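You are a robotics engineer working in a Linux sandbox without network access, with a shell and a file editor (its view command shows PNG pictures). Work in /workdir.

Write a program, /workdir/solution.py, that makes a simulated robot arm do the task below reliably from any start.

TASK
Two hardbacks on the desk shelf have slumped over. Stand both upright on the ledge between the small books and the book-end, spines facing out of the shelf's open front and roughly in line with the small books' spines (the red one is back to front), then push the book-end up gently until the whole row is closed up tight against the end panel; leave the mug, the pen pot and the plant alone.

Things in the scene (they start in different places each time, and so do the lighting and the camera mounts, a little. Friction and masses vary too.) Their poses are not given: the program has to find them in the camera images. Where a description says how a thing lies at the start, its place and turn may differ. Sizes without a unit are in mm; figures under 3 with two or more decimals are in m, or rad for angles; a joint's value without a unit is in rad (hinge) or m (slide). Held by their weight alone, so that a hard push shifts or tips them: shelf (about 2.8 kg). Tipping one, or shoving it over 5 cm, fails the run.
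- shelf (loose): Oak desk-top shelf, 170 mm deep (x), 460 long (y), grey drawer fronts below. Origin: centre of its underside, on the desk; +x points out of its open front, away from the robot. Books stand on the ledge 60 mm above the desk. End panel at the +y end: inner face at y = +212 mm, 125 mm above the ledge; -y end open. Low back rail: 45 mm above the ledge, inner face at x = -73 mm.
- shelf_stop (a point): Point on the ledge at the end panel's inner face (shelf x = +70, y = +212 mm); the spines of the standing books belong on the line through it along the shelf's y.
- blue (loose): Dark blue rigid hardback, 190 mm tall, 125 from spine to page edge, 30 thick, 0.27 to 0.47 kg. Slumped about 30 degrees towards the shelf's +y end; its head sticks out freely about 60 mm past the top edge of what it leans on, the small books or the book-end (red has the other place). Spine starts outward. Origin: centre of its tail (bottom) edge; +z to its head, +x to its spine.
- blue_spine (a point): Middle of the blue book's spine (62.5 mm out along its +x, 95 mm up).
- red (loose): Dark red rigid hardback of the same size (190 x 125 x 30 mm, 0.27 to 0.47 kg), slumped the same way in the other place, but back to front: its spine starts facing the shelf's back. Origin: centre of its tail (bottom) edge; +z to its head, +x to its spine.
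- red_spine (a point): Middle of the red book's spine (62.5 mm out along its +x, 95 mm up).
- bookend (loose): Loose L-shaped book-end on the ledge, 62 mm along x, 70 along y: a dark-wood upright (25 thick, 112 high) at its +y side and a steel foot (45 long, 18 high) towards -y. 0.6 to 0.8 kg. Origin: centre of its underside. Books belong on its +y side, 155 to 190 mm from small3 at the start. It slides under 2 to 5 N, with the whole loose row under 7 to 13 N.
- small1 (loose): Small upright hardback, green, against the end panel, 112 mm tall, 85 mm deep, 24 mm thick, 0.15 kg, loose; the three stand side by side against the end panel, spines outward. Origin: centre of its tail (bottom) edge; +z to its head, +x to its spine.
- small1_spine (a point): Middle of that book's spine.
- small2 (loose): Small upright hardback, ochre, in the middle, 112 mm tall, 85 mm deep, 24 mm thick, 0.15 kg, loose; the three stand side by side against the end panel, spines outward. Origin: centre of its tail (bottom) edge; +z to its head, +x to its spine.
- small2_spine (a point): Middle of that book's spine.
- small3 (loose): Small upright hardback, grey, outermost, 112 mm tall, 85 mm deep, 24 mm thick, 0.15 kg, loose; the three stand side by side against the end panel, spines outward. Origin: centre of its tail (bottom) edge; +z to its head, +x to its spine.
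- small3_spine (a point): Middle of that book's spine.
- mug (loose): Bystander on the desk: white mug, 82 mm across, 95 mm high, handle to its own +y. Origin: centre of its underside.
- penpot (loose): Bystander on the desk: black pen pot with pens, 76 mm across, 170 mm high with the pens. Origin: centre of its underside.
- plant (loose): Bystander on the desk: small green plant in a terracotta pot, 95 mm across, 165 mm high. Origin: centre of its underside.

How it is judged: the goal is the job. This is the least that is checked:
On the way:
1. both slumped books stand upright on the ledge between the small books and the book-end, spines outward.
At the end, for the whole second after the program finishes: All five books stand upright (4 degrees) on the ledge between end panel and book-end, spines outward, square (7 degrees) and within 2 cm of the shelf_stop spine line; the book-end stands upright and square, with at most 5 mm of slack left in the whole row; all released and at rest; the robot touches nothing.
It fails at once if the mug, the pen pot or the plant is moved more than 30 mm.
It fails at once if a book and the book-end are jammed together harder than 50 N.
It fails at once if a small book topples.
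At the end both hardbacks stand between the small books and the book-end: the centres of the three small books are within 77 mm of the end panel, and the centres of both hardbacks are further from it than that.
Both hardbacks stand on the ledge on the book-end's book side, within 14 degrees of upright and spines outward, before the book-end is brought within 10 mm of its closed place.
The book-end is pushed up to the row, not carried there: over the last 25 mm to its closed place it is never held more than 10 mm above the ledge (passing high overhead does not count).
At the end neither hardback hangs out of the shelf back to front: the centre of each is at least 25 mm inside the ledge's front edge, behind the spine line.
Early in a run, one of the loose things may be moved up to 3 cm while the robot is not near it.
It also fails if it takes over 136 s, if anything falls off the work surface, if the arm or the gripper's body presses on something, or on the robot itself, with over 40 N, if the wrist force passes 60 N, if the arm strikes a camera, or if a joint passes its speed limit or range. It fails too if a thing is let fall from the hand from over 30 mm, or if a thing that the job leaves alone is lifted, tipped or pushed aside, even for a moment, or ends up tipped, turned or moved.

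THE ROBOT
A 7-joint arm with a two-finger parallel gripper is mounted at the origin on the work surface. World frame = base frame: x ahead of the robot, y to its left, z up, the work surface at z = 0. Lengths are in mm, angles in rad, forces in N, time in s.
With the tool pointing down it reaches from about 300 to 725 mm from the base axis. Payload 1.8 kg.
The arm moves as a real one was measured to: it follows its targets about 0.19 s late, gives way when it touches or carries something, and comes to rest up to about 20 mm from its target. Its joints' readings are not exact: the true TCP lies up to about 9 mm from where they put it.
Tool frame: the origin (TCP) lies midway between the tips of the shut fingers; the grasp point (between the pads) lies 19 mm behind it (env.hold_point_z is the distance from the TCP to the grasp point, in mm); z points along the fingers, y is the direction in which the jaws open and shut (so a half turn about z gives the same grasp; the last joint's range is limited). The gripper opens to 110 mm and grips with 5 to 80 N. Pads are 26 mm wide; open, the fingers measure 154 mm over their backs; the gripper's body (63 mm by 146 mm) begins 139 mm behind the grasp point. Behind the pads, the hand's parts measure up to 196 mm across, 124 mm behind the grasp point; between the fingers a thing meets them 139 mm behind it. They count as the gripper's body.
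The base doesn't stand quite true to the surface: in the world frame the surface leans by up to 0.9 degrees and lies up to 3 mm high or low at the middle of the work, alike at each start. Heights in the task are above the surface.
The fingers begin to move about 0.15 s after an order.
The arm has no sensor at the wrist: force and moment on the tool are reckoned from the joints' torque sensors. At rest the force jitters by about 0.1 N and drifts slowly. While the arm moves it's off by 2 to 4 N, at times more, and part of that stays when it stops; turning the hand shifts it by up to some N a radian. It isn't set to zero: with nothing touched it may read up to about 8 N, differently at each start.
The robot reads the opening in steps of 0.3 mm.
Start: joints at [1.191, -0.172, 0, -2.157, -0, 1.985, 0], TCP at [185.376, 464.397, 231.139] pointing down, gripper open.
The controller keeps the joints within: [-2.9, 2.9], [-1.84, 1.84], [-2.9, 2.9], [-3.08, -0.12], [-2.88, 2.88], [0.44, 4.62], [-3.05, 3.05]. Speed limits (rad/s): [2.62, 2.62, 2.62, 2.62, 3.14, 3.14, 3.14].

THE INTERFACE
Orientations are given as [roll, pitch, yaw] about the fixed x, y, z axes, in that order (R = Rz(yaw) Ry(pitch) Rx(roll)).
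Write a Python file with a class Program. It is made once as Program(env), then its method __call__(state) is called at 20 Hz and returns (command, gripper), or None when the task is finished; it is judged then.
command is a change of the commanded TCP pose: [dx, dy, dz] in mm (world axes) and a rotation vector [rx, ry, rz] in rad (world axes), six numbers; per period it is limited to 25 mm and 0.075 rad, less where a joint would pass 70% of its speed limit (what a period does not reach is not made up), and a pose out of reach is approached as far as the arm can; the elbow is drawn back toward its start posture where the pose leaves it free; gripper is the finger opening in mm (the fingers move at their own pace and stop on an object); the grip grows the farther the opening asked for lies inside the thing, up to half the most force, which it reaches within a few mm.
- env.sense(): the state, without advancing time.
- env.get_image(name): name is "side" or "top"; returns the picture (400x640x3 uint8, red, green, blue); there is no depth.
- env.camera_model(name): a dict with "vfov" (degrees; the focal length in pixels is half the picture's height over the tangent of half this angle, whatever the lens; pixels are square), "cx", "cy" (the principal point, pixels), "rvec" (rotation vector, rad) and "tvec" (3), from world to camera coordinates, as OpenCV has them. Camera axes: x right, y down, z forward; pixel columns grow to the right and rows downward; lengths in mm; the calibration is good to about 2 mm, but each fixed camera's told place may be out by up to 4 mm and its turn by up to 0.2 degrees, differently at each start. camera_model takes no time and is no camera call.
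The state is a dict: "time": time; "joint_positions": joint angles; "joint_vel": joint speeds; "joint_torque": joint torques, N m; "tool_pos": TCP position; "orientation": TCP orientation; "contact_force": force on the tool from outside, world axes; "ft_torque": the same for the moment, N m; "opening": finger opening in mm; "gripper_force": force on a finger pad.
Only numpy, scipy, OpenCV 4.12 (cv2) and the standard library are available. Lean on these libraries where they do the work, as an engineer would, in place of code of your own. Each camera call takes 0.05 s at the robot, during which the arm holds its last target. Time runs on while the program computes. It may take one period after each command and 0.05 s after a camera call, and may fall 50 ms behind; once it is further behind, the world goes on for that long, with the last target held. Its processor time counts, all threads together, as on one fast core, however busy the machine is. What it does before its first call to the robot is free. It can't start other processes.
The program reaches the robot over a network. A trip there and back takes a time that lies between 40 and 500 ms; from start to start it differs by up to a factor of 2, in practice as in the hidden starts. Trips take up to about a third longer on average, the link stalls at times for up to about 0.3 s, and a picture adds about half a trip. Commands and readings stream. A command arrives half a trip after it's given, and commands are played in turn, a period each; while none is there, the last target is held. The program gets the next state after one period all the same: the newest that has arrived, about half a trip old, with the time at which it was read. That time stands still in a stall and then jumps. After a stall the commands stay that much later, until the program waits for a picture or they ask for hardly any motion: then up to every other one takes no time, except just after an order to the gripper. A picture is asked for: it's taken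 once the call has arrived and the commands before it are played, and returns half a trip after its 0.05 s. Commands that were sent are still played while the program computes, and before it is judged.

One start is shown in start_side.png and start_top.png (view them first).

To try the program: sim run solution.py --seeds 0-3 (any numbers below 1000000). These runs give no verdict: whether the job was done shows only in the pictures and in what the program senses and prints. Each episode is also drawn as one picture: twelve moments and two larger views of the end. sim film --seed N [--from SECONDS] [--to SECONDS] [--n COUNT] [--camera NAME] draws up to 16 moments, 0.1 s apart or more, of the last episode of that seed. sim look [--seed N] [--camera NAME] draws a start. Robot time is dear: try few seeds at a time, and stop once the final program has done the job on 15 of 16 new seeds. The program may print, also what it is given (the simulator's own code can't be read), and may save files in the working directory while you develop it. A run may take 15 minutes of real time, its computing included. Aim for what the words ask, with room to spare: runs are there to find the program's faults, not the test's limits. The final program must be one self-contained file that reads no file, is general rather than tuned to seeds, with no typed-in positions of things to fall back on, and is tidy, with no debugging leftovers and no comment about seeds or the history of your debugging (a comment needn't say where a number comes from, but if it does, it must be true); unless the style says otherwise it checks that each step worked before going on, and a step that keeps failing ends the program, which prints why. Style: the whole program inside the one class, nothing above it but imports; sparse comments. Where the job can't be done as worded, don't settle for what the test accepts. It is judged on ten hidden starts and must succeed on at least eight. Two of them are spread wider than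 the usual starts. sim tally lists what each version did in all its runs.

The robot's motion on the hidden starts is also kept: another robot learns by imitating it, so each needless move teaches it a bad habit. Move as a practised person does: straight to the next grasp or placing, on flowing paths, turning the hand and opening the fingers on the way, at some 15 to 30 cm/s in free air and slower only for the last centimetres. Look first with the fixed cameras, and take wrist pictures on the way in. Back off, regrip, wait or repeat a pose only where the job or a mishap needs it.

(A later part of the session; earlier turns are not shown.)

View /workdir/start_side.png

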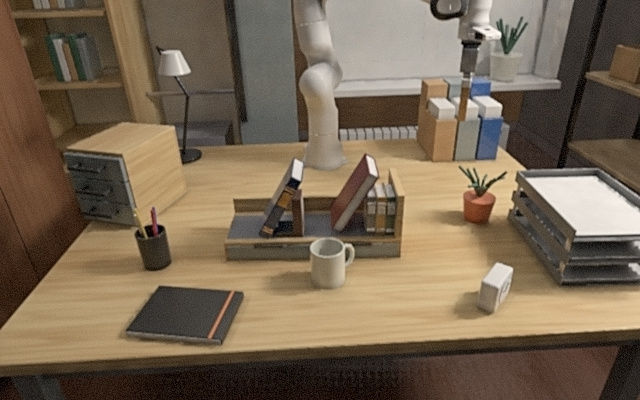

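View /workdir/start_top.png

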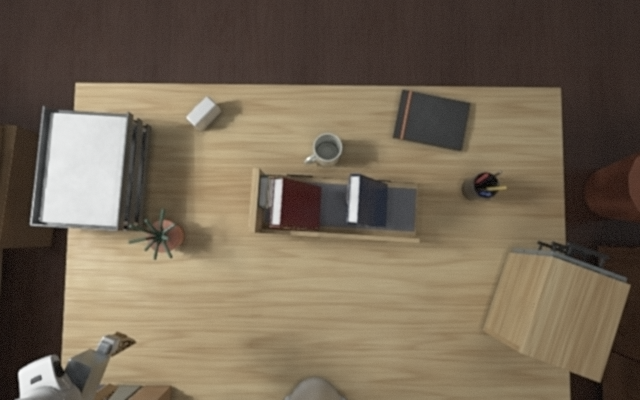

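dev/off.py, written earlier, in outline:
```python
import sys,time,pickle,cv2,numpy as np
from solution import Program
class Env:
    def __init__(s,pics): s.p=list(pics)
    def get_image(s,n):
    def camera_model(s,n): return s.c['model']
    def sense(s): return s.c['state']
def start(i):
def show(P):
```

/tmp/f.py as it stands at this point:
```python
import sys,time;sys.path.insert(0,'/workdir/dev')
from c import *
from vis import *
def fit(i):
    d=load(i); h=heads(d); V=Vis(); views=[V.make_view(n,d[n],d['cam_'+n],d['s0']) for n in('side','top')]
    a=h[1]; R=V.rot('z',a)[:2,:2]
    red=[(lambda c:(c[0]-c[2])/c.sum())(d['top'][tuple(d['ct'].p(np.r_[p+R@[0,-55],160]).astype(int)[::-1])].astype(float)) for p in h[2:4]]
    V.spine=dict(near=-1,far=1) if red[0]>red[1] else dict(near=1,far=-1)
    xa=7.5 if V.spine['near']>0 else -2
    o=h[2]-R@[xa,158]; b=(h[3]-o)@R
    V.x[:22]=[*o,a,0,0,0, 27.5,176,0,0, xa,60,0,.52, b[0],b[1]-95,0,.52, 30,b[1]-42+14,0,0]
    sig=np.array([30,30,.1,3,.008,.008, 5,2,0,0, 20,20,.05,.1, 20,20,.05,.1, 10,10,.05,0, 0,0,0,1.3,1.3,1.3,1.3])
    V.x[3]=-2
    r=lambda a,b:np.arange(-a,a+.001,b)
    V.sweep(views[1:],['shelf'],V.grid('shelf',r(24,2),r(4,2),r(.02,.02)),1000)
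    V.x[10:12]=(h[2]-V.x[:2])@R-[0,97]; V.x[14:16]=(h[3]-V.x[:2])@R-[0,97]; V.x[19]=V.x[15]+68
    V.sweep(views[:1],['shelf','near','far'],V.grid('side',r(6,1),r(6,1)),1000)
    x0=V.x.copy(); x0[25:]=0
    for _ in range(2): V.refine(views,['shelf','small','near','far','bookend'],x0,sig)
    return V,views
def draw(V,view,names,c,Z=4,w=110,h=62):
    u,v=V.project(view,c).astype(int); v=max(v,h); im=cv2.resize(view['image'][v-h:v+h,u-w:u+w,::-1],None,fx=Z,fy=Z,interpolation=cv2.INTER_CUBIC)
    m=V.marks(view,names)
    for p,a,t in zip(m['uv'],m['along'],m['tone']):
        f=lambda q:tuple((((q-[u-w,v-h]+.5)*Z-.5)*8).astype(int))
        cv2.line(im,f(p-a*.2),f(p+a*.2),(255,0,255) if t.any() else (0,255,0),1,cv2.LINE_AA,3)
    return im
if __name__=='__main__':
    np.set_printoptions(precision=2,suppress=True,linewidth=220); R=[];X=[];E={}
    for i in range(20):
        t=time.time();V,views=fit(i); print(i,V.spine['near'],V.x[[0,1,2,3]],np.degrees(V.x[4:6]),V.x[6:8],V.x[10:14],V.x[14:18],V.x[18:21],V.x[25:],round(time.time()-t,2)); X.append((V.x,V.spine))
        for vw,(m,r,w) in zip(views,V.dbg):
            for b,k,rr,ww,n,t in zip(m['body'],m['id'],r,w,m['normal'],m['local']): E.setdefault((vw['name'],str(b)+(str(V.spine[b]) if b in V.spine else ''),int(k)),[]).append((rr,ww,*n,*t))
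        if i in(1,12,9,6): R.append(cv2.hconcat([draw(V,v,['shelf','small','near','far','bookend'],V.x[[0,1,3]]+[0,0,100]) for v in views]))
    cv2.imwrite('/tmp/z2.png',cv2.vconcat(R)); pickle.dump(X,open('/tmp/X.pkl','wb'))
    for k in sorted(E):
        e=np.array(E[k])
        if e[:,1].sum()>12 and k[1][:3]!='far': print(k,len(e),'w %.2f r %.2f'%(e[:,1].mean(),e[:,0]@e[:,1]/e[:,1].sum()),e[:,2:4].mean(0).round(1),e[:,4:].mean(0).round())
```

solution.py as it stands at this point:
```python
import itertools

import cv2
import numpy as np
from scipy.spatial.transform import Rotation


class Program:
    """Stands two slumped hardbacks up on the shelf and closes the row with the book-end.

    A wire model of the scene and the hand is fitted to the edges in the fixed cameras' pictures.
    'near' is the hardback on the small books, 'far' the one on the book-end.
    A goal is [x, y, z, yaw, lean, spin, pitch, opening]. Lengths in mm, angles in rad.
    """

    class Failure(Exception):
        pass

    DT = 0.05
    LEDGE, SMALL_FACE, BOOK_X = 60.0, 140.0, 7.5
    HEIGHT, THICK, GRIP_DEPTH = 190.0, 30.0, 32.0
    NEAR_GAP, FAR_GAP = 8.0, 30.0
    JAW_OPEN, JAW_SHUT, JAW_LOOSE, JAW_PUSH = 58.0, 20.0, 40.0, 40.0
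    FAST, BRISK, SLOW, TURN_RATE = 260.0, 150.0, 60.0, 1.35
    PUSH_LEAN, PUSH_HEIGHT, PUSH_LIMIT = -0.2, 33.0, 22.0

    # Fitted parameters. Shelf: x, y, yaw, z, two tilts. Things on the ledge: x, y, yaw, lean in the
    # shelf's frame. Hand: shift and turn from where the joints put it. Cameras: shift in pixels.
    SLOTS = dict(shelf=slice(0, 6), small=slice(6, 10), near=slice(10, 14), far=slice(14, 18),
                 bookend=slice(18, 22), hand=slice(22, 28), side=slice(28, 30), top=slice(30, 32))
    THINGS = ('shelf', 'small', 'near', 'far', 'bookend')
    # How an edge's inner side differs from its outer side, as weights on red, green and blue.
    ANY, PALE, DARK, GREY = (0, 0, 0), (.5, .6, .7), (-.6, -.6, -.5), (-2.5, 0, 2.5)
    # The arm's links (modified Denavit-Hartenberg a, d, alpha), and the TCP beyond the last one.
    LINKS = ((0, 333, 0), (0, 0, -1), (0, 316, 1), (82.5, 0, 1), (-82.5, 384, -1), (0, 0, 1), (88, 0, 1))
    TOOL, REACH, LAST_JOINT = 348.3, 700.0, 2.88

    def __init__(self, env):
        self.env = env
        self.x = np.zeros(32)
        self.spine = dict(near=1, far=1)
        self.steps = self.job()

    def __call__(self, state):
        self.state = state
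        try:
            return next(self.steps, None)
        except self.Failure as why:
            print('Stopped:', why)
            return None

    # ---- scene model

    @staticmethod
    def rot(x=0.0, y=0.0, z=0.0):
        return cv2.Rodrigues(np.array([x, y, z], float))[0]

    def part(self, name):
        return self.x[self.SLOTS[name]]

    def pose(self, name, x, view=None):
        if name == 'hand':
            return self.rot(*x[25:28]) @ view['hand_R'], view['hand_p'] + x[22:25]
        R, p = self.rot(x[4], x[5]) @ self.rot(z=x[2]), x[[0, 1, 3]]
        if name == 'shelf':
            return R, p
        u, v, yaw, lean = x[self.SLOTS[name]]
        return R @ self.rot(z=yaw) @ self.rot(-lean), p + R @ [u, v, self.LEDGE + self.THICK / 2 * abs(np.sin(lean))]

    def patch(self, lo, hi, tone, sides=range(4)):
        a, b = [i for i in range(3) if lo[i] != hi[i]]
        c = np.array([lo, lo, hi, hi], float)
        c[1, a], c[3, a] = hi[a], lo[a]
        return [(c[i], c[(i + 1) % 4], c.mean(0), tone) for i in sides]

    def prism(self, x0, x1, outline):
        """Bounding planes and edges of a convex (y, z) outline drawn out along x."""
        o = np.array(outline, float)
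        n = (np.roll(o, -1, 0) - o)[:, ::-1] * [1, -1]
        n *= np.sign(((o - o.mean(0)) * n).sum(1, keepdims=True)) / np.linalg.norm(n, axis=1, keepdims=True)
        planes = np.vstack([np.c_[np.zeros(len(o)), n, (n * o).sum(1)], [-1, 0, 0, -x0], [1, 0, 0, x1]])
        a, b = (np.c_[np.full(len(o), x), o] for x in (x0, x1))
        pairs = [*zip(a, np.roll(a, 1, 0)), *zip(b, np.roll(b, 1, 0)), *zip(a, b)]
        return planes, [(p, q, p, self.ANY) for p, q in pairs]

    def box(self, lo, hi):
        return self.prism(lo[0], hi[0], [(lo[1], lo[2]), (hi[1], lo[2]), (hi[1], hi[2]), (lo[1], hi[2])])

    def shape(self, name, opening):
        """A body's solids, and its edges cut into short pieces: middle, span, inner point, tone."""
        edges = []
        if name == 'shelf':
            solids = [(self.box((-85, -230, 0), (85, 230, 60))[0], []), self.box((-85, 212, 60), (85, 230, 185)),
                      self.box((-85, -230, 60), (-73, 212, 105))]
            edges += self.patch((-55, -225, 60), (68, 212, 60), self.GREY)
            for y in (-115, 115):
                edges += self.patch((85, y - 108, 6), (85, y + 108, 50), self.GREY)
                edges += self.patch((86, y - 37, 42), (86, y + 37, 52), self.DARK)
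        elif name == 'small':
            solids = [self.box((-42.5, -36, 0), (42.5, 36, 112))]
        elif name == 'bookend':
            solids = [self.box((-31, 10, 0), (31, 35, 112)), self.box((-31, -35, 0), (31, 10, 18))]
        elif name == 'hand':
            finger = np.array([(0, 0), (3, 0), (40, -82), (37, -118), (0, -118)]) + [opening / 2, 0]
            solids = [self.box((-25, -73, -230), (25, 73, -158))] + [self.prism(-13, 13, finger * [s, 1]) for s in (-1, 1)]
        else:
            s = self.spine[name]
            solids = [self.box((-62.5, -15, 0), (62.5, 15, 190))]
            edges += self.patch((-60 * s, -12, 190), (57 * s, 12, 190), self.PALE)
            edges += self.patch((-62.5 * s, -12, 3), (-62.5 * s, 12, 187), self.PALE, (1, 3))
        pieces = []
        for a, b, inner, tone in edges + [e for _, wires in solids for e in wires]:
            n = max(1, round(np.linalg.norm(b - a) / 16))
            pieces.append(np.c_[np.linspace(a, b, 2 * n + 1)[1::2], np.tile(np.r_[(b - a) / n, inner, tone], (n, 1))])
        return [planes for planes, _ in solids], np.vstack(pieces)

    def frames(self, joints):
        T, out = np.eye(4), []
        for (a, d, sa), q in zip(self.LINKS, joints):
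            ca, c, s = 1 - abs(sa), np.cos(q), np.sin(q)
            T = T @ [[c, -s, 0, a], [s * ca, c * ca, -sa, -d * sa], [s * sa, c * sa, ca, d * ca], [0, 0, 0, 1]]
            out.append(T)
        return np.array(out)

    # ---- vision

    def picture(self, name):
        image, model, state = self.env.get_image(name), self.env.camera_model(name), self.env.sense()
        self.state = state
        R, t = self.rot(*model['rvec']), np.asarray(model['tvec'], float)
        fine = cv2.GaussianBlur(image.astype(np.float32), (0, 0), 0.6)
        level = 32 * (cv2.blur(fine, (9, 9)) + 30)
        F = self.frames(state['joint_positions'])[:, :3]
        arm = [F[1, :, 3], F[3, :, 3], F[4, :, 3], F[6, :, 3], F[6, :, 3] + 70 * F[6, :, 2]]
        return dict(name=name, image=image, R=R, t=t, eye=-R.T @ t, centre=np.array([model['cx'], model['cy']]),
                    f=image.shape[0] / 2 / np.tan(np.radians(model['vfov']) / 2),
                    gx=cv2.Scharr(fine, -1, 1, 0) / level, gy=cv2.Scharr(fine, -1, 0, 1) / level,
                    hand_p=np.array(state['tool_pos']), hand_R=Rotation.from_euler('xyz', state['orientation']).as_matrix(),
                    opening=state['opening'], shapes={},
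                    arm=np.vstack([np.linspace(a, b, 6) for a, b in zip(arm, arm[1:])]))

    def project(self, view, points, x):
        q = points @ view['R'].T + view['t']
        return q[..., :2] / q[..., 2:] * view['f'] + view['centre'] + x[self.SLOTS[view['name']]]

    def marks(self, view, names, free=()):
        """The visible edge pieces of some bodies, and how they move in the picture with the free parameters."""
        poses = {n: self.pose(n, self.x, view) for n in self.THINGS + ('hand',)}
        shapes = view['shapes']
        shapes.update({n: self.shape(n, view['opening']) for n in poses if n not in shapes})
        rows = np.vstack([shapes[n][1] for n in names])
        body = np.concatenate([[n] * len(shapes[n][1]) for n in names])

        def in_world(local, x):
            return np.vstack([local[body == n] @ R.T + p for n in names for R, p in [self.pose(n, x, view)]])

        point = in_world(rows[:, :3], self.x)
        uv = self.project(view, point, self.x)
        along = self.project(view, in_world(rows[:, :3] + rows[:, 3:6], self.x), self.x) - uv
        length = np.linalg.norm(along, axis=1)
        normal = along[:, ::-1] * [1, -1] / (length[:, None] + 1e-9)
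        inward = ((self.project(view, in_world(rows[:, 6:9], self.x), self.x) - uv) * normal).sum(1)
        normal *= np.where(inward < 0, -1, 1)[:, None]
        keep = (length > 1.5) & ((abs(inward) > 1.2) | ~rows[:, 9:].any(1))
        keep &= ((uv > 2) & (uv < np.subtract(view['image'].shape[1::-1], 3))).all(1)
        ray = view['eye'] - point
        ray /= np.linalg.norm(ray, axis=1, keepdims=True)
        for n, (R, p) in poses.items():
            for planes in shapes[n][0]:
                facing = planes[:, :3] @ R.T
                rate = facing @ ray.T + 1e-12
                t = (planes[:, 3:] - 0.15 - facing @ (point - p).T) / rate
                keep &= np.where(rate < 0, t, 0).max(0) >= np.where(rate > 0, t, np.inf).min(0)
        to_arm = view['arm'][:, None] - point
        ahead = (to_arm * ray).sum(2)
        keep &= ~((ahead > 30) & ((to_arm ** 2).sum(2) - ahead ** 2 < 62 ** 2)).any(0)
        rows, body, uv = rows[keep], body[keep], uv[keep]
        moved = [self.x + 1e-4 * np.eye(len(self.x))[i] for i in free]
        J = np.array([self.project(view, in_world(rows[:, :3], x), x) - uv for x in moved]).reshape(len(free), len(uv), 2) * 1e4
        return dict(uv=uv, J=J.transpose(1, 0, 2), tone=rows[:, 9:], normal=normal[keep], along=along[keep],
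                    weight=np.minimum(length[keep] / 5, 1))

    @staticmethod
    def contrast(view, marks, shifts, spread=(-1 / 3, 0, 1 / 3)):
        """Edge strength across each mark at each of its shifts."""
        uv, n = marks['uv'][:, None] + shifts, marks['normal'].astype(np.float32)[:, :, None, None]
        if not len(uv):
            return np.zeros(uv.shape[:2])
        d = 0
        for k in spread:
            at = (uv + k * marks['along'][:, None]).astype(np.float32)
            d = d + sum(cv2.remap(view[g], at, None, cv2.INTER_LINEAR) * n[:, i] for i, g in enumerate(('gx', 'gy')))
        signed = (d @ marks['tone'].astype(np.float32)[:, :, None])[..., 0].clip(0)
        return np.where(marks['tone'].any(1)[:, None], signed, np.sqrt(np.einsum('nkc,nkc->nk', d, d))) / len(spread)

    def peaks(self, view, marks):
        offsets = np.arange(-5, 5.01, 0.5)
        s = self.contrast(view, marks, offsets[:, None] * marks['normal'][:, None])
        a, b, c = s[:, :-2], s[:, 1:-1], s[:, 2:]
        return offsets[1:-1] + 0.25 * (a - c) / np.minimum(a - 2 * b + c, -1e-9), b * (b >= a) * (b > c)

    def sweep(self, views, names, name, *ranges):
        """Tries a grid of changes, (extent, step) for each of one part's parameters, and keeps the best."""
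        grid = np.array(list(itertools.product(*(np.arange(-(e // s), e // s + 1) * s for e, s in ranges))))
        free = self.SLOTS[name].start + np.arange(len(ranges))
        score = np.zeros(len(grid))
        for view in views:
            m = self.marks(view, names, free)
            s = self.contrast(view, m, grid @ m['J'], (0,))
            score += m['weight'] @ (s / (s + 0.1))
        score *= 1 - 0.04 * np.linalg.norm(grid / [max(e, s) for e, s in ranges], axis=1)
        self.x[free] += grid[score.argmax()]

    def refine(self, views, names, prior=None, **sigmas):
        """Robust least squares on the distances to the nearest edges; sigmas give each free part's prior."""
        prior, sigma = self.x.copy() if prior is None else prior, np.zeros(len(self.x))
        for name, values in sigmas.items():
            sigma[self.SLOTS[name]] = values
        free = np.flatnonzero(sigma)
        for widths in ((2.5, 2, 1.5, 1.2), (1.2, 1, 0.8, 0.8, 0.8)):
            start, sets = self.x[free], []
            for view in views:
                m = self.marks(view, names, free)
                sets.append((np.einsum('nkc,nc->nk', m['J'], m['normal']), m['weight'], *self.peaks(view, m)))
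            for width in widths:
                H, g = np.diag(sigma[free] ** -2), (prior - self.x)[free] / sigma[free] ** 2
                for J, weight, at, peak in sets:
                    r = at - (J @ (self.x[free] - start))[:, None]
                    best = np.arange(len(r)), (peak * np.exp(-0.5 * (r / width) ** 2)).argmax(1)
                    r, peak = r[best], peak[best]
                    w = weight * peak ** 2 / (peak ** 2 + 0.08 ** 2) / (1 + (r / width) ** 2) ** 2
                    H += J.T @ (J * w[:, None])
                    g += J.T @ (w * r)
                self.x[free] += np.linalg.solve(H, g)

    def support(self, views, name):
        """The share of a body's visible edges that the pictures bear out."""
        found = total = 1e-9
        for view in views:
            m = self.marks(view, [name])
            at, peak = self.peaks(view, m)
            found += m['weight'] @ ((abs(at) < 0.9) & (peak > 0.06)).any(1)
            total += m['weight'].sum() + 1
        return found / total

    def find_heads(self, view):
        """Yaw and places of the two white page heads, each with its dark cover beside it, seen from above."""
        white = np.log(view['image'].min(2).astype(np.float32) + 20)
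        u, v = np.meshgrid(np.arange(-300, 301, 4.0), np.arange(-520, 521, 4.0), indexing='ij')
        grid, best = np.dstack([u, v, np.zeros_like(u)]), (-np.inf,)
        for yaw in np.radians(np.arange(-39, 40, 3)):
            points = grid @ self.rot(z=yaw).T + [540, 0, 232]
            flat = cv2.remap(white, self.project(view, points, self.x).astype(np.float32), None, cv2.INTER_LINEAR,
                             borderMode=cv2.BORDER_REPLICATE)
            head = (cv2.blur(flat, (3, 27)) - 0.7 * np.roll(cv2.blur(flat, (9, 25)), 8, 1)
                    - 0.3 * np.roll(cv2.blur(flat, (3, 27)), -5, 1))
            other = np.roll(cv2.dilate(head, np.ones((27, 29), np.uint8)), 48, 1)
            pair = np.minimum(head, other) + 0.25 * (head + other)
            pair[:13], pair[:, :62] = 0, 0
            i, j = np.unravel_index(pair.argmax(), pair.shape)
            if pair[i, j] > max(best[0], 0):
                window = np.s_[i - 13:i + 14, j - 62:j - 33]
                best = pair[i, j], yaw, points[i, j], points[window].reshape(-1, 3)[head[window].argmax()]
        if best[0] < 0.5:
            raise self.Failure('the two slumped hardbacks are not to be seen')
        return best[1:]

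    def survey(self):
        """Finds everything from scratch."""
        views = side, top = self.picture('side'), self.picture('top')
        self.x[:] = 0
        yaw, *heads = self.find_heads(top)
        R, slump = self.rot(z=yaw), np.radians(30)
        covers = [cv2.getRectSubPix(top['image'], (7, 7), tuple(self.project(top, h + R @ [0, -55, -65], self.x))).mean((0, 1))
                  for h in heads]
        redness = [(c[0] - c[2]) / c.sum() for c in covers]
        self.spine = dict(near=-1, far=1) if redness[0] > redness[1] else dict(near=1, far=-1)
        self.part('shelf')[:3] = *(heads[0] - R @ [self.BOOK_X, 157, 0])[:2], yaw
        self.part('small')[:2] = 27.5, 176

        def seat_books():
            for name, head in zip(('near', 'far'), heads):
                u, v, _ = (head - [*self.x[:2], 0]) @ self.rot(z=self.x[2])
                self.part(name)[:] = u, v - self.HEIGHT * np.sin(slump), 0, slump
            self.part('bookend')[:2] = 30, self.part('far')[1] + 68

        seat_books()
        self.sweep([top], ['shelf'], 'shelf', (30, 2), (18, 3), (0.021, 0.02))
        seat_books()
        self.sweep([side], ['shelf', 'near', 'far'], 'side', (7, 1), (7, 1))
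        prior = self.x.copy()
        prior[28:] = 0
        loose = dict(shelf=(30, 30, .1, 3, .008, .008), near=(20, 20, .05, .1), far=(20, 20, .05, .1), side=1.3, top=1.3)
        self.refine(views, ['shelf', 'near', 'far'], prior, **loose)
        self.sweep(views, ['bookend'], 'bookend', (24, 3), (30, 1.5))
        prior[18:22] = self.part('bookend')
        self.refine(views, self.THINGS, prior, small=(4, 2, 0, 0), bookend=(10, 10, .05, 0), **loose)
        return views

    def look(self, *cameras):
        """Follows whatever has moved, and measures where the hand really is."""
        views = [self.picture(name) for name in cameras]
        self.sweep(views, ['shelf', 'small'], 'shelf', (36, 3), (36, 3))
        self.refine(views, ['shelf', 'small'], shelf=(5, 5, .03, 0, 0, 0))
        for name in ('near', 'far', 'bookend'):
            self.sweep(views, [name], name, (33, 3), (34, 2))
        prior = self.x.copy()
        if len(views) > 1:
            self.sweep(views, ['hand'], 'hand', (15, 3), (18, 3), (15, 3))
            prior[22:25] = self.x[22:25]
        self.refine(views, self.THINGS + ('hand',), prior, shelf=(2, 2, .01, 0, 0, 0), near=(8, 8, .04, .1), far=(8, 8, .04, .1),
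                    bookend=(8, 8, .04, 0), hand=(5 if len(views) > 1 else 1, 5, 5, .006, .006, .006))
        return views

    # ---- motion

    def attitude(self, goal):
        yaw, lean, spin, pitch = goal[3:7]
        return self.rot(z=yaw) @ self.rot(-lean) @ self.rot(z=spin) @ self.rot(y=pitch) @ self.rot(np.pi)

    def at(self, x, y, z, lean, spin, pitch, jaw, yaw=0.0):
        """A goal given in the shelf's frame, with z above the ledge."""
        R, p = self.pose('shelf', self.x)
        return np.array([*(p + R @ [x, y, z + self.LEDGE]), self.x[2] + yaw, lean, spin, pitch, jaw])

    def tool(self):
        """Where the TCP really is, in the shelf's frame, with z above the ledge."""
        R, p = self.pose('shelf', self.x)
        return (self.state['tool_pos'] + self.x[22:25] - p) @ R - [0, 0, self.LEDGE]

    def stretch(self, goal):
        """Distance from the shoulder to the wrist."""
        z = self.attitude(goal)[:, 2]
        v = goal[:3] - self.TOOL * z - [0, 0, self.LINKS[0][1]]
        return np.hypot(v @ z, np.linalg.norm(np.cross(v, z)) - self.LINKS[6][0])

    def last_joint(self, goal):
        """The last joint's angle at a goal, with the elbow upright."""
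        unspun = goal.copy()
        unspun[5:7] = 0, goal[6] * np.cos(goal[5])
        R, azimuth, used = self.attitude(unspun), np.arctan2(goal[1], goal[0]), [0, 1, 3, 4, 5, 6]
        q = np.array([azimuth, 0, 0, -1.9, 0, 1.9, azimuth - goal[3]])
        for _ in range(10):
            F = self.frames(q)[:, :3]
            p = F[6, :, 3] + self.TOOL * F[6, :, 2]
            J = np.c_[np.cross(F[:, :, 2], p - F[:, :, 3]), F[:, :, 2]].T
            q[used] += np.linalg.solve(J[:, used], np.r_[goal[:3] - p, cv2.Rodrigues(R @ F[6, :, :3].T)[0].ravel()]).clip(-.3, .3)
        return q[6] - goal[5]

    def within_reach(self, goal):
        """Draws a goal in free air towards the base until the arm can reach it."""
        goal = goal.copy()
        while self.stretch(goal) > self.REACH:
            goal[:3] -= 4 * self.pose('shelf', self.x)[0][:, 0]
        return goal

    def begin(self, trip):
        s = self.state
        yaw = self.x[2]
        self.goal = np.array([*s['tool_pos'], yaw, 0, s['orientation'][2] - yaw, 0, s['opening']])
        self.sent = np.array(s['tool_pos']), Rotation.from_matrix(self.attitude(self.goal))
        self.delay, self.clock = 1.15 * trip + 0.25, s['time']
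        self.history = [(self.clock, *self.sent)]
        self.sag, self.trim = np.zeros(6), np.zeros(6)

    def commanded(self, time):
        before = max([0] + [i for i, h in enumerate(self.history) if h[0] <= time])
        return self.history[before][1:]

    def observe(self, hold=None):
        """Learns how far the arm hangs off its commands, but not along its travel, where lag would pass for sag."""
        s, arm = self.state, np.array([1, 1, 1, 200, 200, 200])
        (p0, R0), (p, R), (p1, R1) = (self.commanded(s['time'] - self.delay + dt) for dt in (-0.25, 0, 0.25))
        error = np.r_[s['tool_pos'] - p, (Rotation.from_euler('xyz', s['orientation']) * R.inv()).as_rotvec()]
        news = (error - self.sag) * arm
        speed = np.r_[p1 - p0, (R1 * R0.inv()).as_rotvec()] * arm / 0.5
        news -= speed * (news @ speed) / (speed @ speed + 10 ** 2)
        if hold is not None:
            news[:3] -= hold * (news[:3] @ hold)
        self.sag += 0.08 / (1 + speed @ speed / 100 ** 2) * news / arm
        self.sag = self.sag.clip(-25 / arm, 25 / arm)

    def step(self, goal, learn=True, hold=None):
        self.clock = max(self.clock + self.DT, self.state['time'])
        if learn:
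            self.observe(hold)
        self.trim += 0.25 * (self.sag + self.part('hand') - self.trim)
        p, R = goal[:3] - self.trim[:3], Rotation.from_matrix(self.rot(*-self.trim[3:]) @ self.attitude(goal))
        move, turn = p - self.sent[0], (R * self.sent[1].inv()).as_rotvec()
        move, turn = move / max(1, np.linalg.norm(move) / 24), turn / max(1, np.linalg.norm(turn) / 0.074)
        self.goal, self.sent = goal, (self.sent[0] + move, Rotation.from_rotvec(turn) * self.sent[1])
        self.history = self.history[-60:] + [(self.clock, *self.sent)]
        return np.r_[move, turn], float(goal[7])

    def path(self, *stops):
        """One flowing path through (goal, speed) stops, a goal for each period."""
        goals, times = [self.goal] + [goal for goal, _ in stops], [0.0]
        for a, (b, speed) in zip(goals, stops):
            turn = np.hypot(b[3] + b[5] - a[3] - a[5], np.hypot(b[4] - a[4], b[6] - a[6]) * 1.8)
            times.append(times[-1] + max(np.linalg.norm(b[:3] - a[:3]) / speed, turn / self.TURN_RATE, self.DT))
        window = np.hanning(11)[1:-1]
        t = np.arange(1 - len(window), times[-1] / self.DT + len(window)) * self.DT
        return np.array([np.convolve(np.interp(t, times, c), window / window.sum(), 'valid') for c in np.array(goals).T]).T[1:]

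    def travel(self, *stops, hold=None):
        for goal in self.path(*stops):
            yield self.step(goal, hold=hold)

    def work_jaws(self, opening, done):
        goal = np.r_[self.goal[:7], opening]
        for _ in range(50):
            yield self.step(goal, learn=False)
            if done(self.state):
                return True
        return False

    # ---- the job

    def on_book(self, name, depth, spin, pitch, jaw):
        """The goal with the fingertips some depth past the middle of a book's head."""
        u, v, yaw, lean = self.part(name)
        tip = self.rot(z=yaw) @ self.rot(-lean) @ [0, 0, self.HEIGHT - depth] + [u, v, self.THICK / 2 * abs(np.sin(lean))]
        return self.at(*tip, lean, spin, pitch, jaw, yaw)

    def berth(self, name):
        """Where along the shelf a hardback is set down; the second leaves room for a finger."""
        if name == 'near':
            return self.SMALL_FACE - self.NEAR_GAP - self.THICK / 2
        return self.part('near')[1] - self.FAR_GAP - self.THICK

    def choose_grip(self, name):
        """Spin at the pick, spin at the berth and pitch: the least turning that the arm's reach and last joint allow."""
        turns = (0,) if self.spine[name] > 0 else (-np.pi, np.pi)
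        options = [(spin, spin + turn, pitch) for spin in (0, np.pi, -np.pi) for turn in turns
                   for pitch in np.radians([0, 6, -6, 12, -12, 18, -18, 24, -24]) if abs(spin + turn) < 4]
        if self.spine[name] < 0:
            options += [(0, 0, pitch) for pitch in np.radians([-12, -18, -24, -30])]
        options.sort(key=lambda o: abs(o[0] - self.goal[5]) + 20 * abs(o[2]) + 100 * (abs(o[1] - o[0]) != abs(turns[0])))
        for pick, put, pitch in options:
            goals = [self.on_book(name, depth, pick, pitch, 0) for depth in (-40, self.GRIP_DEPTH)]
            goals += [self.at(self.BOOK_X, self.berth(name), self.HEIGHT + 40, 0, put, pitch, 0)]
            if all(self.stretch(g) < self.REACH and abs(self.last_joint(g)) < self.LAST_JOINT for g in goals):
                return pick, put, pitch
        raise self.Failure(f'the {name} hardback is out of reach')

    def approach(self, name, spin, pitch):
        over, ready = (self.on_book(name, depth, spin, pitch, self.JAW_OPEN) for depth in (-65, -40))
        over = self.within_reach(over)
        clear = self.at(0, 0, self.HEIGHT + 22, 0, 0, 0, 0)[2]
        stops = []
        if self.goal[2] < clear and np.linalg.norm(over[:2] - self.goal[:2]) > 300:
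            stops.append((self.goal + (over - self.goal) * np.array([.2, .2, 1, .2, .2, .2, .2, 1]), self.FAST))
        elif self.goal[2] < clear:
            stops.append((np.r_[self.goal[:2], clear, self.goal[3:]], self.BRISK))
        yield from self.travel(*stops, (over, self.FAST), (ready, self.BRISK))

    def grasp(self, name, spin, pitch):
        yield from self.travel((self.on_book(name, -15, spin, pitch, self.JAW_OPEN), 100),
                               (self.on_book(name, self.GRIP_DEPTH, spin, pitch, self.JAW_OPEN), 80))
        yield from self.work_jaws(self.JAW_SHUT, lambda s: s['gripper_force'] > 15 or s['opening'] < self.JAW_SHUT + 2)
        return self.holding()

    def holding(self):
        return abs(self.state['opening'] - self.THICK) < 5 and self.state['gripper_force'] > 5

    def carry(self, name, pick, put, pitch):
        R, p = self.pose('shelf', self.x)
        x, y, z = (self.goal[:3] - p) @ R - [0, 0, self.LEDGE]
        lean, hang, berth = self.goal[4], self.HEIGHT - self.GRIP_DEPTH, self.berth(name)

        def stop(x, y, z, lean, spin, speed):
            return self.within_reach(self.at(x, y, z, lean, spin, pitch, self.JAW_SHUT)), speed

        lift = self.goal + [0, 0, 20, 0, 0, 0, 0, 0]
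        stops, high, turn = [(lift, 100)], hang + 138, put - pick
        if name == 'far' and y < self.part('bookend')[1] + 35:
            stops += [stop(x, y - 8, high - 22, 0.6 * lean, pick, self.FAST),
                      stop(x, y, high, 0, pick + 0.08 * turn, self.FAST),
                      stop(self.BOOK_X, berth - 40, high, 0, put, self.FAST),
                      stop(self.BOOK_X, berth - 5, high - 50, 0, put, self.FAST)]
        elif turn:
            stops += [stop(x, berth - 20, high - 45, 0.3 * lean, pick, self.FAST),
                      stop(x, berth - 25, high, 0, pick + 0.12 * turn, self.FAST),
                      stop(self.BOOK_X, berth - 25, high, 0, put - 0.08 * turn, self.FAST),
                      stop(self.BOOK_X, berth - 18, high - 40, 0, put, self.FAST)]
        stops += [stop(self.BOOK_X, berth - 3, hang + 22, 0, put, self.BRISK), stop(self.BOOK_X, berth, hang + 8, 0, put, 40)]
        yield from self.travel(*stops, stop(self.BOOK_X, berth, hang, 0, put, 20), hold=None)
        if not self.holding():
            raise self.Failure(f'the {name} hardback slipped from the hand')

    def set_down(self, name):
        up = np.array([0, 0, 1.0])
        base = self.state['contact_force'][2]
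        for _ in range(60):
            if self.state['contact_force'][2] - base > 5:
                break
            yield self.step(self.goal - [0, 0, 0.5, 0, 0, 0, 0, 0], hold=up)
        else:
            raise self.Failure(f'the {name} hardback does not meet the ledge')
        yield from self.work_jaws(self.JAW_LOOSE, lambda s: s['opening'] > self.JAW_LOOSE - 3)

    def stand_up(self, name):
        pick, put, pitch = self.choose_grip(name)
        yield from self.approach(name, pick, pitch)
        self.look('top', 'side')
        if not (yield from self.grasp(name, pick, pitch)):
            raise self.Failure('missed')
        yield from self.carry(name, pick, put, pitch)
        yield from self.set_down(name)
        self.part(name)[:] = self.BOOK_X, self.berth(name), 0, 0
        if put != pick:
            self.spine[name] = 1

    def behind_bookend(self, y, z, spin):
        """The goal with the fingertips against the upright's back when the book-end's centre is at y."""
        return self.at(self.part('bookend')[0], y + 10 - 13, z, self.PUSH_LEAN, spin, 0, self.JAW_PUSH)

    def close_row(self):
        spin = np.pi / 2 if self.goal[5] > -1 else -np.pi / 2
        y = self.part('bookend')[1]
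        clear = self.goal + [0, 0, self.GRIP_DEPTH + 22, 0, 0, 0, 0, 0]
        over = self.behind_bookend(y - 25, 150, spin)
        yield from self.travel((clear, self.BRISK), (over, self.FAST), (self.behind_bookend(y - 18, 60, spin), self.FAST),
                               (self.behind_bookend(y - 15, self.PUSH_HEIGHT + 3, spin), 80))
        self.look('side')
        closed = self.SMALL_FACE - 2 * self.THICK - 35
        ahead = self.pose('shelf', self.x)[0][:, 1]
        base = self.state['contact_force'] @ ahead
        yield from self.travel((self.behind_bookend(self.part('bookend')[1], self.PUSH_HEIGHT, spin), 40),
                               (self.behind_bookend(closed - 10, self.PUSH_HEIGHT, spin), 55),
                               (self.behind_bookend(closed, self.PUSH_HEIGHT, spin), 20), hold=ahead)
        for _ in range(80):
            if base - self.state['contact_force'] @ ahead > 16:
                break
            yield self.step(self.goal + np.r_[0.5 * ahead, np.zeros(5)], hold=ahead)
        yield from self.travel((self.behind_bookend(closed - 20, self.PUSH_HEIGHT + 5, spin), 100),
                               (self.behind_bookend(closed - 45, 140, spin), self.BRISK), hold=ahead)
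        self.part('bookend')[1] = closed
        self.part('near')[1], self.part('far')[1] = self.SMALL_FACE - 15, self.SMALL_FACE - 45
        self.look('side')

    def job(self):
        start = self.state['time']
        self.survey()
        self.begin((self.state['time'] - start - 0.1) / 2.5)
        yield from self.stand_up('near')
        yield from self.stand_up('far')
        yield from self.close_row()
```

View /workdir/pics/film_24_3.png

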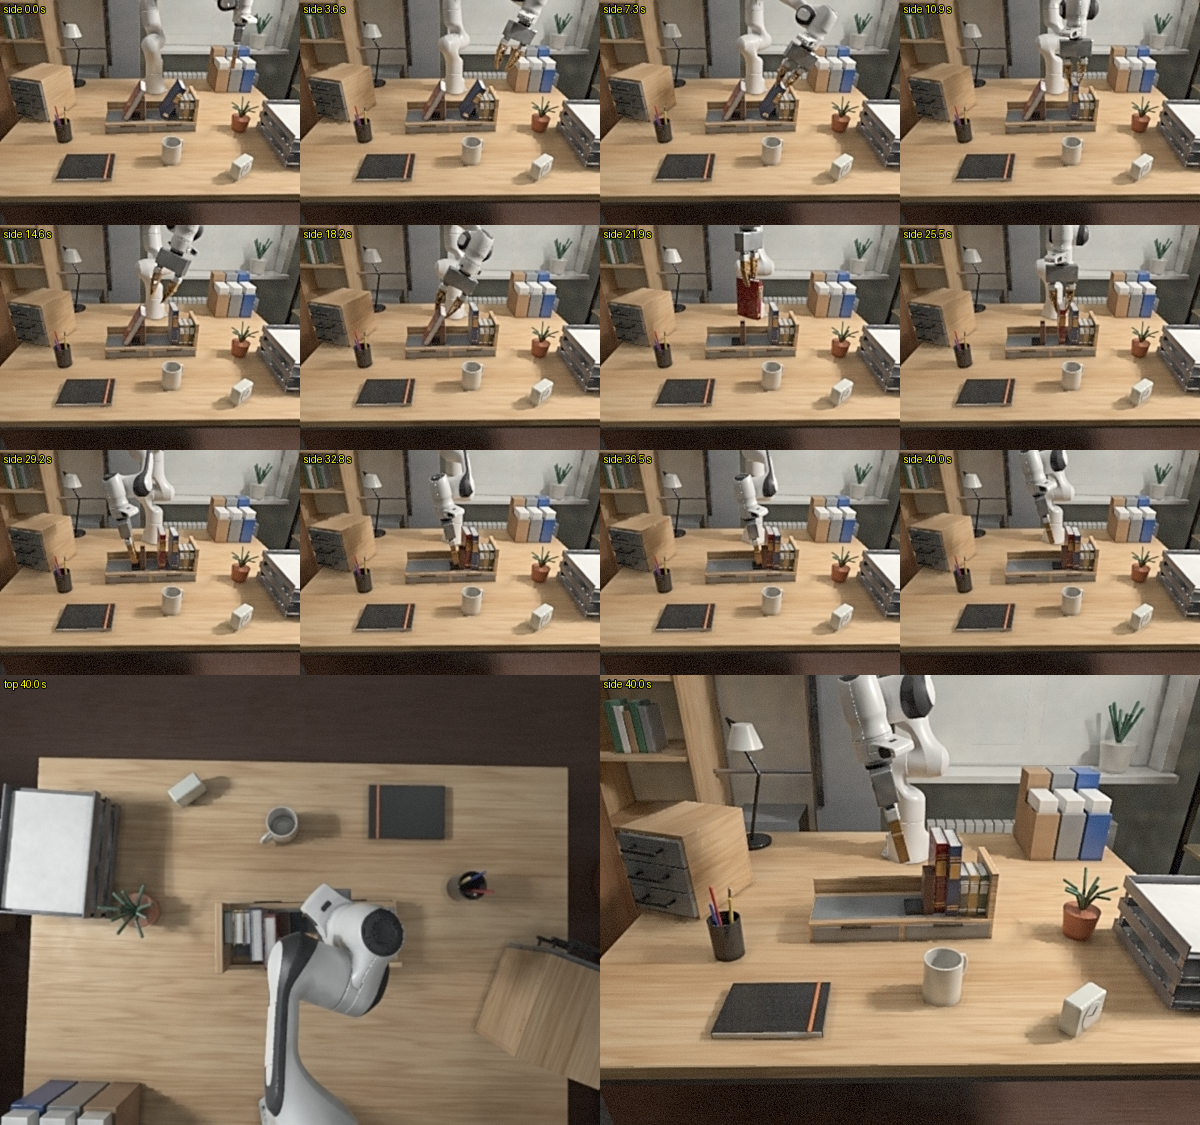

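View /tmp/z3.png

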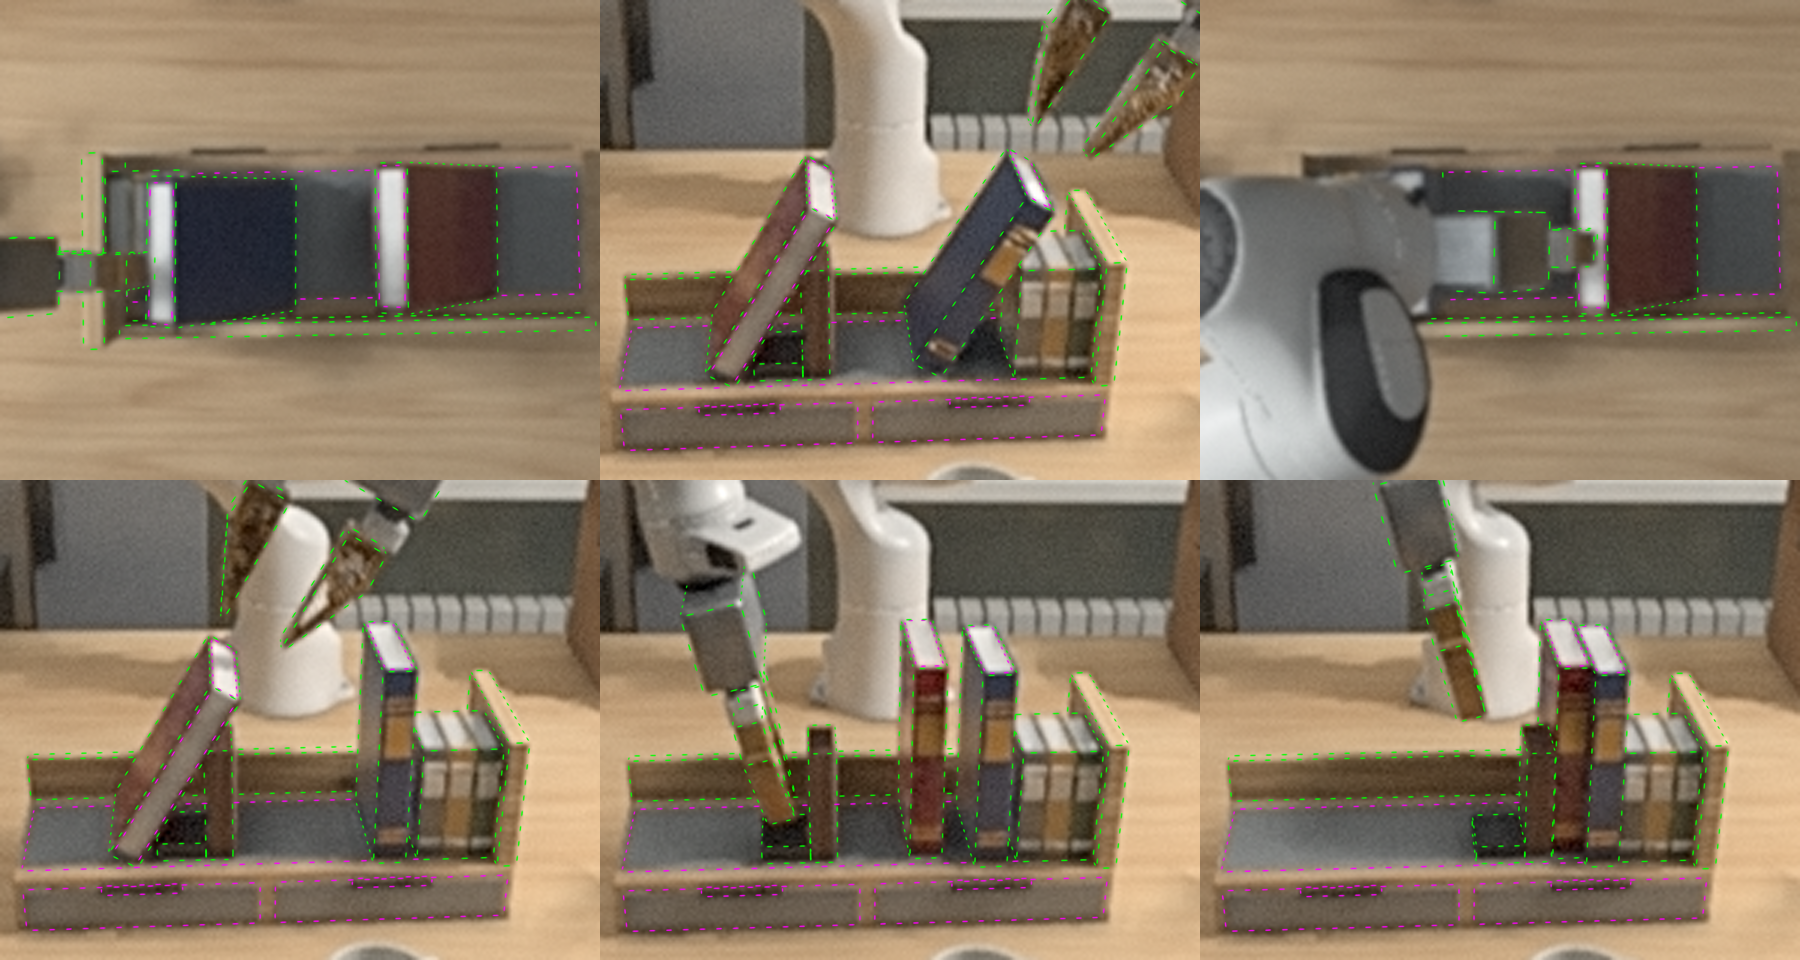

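```bash
cd /workdir; python3 - <<'E'
s=open('solution.py').read()
old=s[s.index("            solids = [(self.box((-85, -230, 0)"):s.index("        elif name == 'hand':")]
new='''            solids = [(self.box((-85, -230, 0), (85, 230, 60))[0], []), self.box((-85, 212, 60), (85, 230, 185)),
                      (self.box((-85, -230, 60), (-73, 212, 105))[0], [])]
            edges += self.patch((-85, -230, 105), (-73, 212, 105), self.PALE, (1, 3))
            edges += self.patch((-73, -230, 60), (-73, 212, 105), self.DARK, (0, 3))
            edges += self.patch((-55, -225, 60), (68, 212, 60), self.GREY)
            for y in (-115, 115):
                edges += self.patch((85, y - 108, 6), (85, y + 108, 50), self.GREY)
                edges += self.patch((86, y - 37, 42), (86, y + 37, 52), self.DARK)
        elif name == 'small':
            solids = [self.box((-42.5, -36, 0), (42.5, 36, 112))]
            edges += self.patch((-41, -36, 112), (40, 36, 112), self.PALE, (1, 3))
        elif name == 'bookend':
            solids = [self.box((-31, 10, 0), (31, 35, 112)), self.box((-31, -35, 0), (31, 10, 18))]
            edges += self.patch((31, -35, 0), (31, 35, 18), self.DARK, (0,))
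            edges += self.patch((-31, -35, 18), (31, 10, 18), self.DARK, (3,))
'''
s=s.replace(old,new)
s=s.replace("self.sweep([top], ['shelf'], 'shelf', (30, 2), (18, 3), (0.021, 0.02))","self.sweep([top], ['shelf', 'small'], 'shelf', (30, 2), (18, 2), (0.026, 0.0125))")
open('solution.py','w').write(s)
E
OMP_NUM_THREADS=1 python3 dev/off.py
cat > /tmp/l.py <<'E'
import sys; sys.path.insert(0,'/workdir/dev')
from off import *
for i in (10,0,6,13,1,4):
    P=Program(Env(start(i))); v=P.survey(); m=P.marks(v[1],['shelf','small'],[0]); g=np.arange(-20,21,2.)[:,None]
    s=P.contrast(v[1],m,g@m['J'],(0,)); print(i,(m['weight']@(s/(s+.1))).round())
log,looks=pickle.load(open('/workdir/data/r3.pkl','rb'))
for l in looks[1:]:
    print([(p['name'],round(p['state']['time'],2),p['state']['tool_pos'],abs(p['state']['joint_vel']).max().round(2)) for p in l['pics']])
    P=Program(Env(l['pics'])); P.x=l['x0'].copy(); P.spine=l['spine']; P.look(*l['a']); print(show(P))
E
python3 /tmp/l.py
```

```text
0 -1 sh [515.1  45.2 -14.1  -1.3] sm [ 30.8 175.4] N [16.7 59.5 -0.5 30.4] F [  -3.2 -132.6    0.4   30.4] E [ 15.6 -63.6  -1.2] [0.68, 0.55, 0.69, 0.72, 0.7] 0.3
1 -1 sh [559.1 127.8  12.9  -4.3] sm [ 27.5 174. ] N [ 0.2 60.1 -2.1 30.3] F [   7.5 -141.8   -0.7   30.2] E [ 31.5 -73.7  -0.2] [0.68, 0.62, 0.64, 0.73, 0.69] 0.27
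2 1 sh [553.9 -31.9 -12.   -2.8] sm [ 28.3 175.8] N [ 9.3 59.5 -0.6 30.6] F [   8.4 -140.4   -0.1   30.7] E [ 33.1 -70.2  -0.3] [0.59, 0.67, 0.68, 0.68, 0.7] 0.25
3 1 sh [461.4 -35.3   2.3  -2.4] sm [ 26.9 176. ] N [-0.7 60.7 -1.  29.9] F [   7.3 -131.9   -0.6   30.3] E [ 27.4 -65.8  -0.4] [0.65, 0.55, 0.66, 0.72, 0.65] 0.28
4 -1 sh [518.   58.3 -12.3  -2.5] sm [ 29.2 176.4] N [14.8 59.7 -0.5 30.3] F [  14.1 -124.9   -0.1   30. ] E [ 37.6 -56.6  -1. ] [0.66, 0.44, 0.68, 0.79, 0.69] 0.28
5 1 sh [506.4 145.4  -6.3  -3. ] sm [ 24.1 176. ] N [ 1.  60.1  0.6 30.3] F [  10.8 -127.4   -1.    29.9] E [ 34.2 -59.2  -1.4] [0.72, 0.49, 0.65, 0.7, 0.65] 0.49
6 1 sh [ 501.4 -136.9   -3.7   -1.1] sm [ 30.9 176.8] N [-0.4 60.8 -1.  30.3] F [  18.4 -130.    -0.2   30.3] E [ 37.9 -61.4   0. ] [0.65, 0.46, 0.68, 0.6, 0.61] 0.46
7 1 sh [492.2  70.5  -8.   -1.3] sm [ 28.1 176.3] N [12.7 60.  -0.4 30.2] F [  12.2 -136.7   -0.3   30. ] E [ 29.3 -71.    1.7] [0.66, 0.66, 0.73, 0.68, 0.7] 0.31
8 -1 sh [492.5  59.7   8.   -1.8] sm [ 28.6 175.8] N [ 4.2 59.3 -0.7 30.3] F [   3.9 -129.6   -0.4   30. ] E [ 33.6 -63.7  -1.6] [0.59, 0.44, 0.67, 0.74, 0.57] 0.26
9 -1 sh [ 490.6 -103.8    7.8   -1.1] sm [ 29.2 176.6] N [ 6.5 59.2 -1.  30.6] F [  16.6 -125.9   -0.7   30.2] E [ 31.1 -56.8  -1.6] [0.68, 0.62, 0.75, 0.65, 0.55] 0.23
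10 -1 sh [485.   31.2 -10.3  -0.6] sm [ 30.1 176.1] N [ 7.4 59.5 -0.6 30.3] F [  19.  -130.1    0.1   30.3] E [ 36.2 -60.8  -0.5] [0.61, 0.47, 0.62, 0.67, 0.66] 0.24
11 -1 sh [477.8  45.8 -13.5  -2.3] sm [ 24.9 176.5] N [ 4.  59.3 -0.3 30.4] F [   3.4 -147.    -0.4   30.1] E [ 23.  -79.1  -0.5] [0.66, 0.55, 0.7, 0.72, 0.71] 0.25
12 1 sh [576.8 -40.7  -9.2  -0.5] sm [ 25.3 175.6] N [-0.1 60.8 -0.3 29.9] F [  -2.5 -139.8   -0.    30.4] E [ 19.3 -71.9   0. ] [0.74, 0.56, 0.71, 0.64, 0.56] 0.25
13 -1 sh [485.9  50.7  -6.8  -0.2] sm [ 22.8 176.1] N [ 0.5 58.8 -0.7 30.7] F [   5.3 -129.2   -0.9   29.8] E [ 25.9 -62.2   0.7] [0.71, 0.5, 0.67, 0.69, 0.71] 0.24
14 1 sh [552.2 -29.2  10.3  -2.9] sm [ 30.1 175.8] N [ 7.9 59.  -0.5 30.7] F [   8.7 -141.9   -1.2   30.6] E [ 30.4 -71.   -1.1] [0.74, 0.5, 0.78, 0.77, 0.65] 0.23
15 -1 sh [457.6 -16.8 -13.1  -1.4] sm [ 27.4 175.8] N [ 7.1 58.2 -0.3 30.8] F [  22.3 -149.7    0.3   30.2] E [ 34.1 -81.7   0.2] [0.65, 0.62, 0.65, 0.64, 0.71] 0.25
16 -1 sh [576.5  -6.5  -4.5  -1.7] sm [ 28.7 176.4] N [ 6.9 59.6 -0.9 30.5] F [   6.5 -126.4   -0.7   30.1] E [ 35.5 -58.2   1.3] [0.69, 0.73, 0.67, 0.78, 0.79] 0.34
17 1 sh [550.4  13.6  -3.9  -1.6] sm [ 27.3 176.4] N [ 5.1 59.9 -1.2 30.3] F [  13.2 -130.2   -0.9   30.5] E [ 36.  -60.7   0. ] [0.61, 0.53, 0.67, 0.65, 0.74] 0.34
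18 1 sh [474.6  -7.9 -12.2  -1.2] sm [ 27.3 175.6] N [ 9.6 60.5 -0.1 29.9] F [  17.3 -124.7   -0.4   29.7] E [ 34.  -58.8  -0.3] [0.72, 0.62, 0.72, 0.6, 0.76] 0.32
19 -1 sh [565.2  37.3 -12.5  -1.8] sm [ 29.  175.6] N [ 8.  60.3 -0.8 30.2] F [  15.9 -131.6   -0.2   30.1] E [ 31.1 -63.8  -0.3] [0.68, 0.51, 0.57, 0.77, 0.67] 0.28
sh [461.6 -35.3   2.4  -2.4] sm [ 26.9 176. ] N [-0.9 60.7 -1.5 30. ] F [   6.7 -132.    -0.8   30.4] E [ 26.8 -65.8  -0.6] H [-6.4  6.2 -2.6 -0.1  0.2  0. ] 0.1571461730000001 0.6141292024952077
sh [461.5 -35.9   2.3  -2.4] sm [ 26.9 176. ] N [-1.3 61.9 -1.7 30.1] F [   7.2 -131.1   -0.8   30.3] E [ 27.  -64.8  -1.3] H [-4.8  6.6 -1.7 -0.1  0.3 -0. ] 0.1728674099999994 0.5400783438855714
10 [22. 24. 27. 30. 33. 35. 38. 49. 58. 65. 68. 67. 56. 40. 37. 35. 34. 33. 31. 36. 45.]
0 [23. 25. 30. 36. 39. 41. 45. 57. 66. 73. 76. 74. 65. 50. 40. 36. 32. 29. 29. 29. 35.]
6 [19. 20. 23. 28. 30. 32. 33. 41. 50. 56. 58. 58. 50. 37. 31. 28. 25. 24. 24. 26. 33.]
13 [23. 24. 25. 27. 28. 30. 34. 43. 60. 69. 72. 72. 67. 52. 41. 38. 36. 35. 34. 31. 33.]
1 [24. 24. 24. 25. 28. 33. 37. 47. 63. 74. 77. 75. 66. 53. 41. 37. 37. 39. 39. 37. 36.]
4 [24. 27. 31. 37. 39. 40. 43. 51. 61. 66. 69. 68. 58. 44. 38. 35. 32. 29. 27. 39. 46.]
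[('top', 4.37, array([449.1, 141.5, 264.5]), np.float64(0.01)), ('side', 5.08, array([449.1, 141.7, 264.5]), np.float64(0.0))]
sh [461.7 -35.3   2.4  -2.4] sm [ 26.5 176. ] N [-2.  60.6 -1.3 30. ] F [   6.6 -131.8   -0.7   30.3] E [ 26.6 -66.   -0.8] H [-6.1  6.  -1.4  0.   0.1  0. ]
[('top', 15.62, array([470.1, -50. , 265.5]), np.float64(0.01)), ('side', 16.35, array([470.2, -49.9, 265.5]), np.float64(0.0))]
sh [461.8 -35.8   2.4  -2.4] sm [ 26.5 176. ] N [ 10.8 113.2   0.4   0.1] F [   6.2 -131.2   -0.7   30.3] E [ 26.5 -65.2  -1.1] H [-3.5  6.6 -1.6  0.1  0.   0. ]
[('side', 28.76, array([ 491.9, -118.3,   97.1]), np.float64(0.01))]
sh [459.5 -35.7   2.   -2.4] sm [ 26.5 176. ] N [ 14.1 113.9   1.   -0.3] F [-5.8 56.1  0.4 -0.1] E [ 29.1 -61.   -0.8] H [-3.6  7.  -0.6  0.2  0.   0. ]
[('side', 38.45, array([492.6, -33.2, 200.8]), np.float64(0.01))]
sh [459.5 -36.2   1.8  -2.4] sm [ 26.5 176. ] N [ 13.8 125.3   1.1  -0.3] F [-2.9 95.7  1.3 -0.4] E [29.9 45.4  0.4] H [-3.6  5.  -2.1  0.3  0.   0.1]
```

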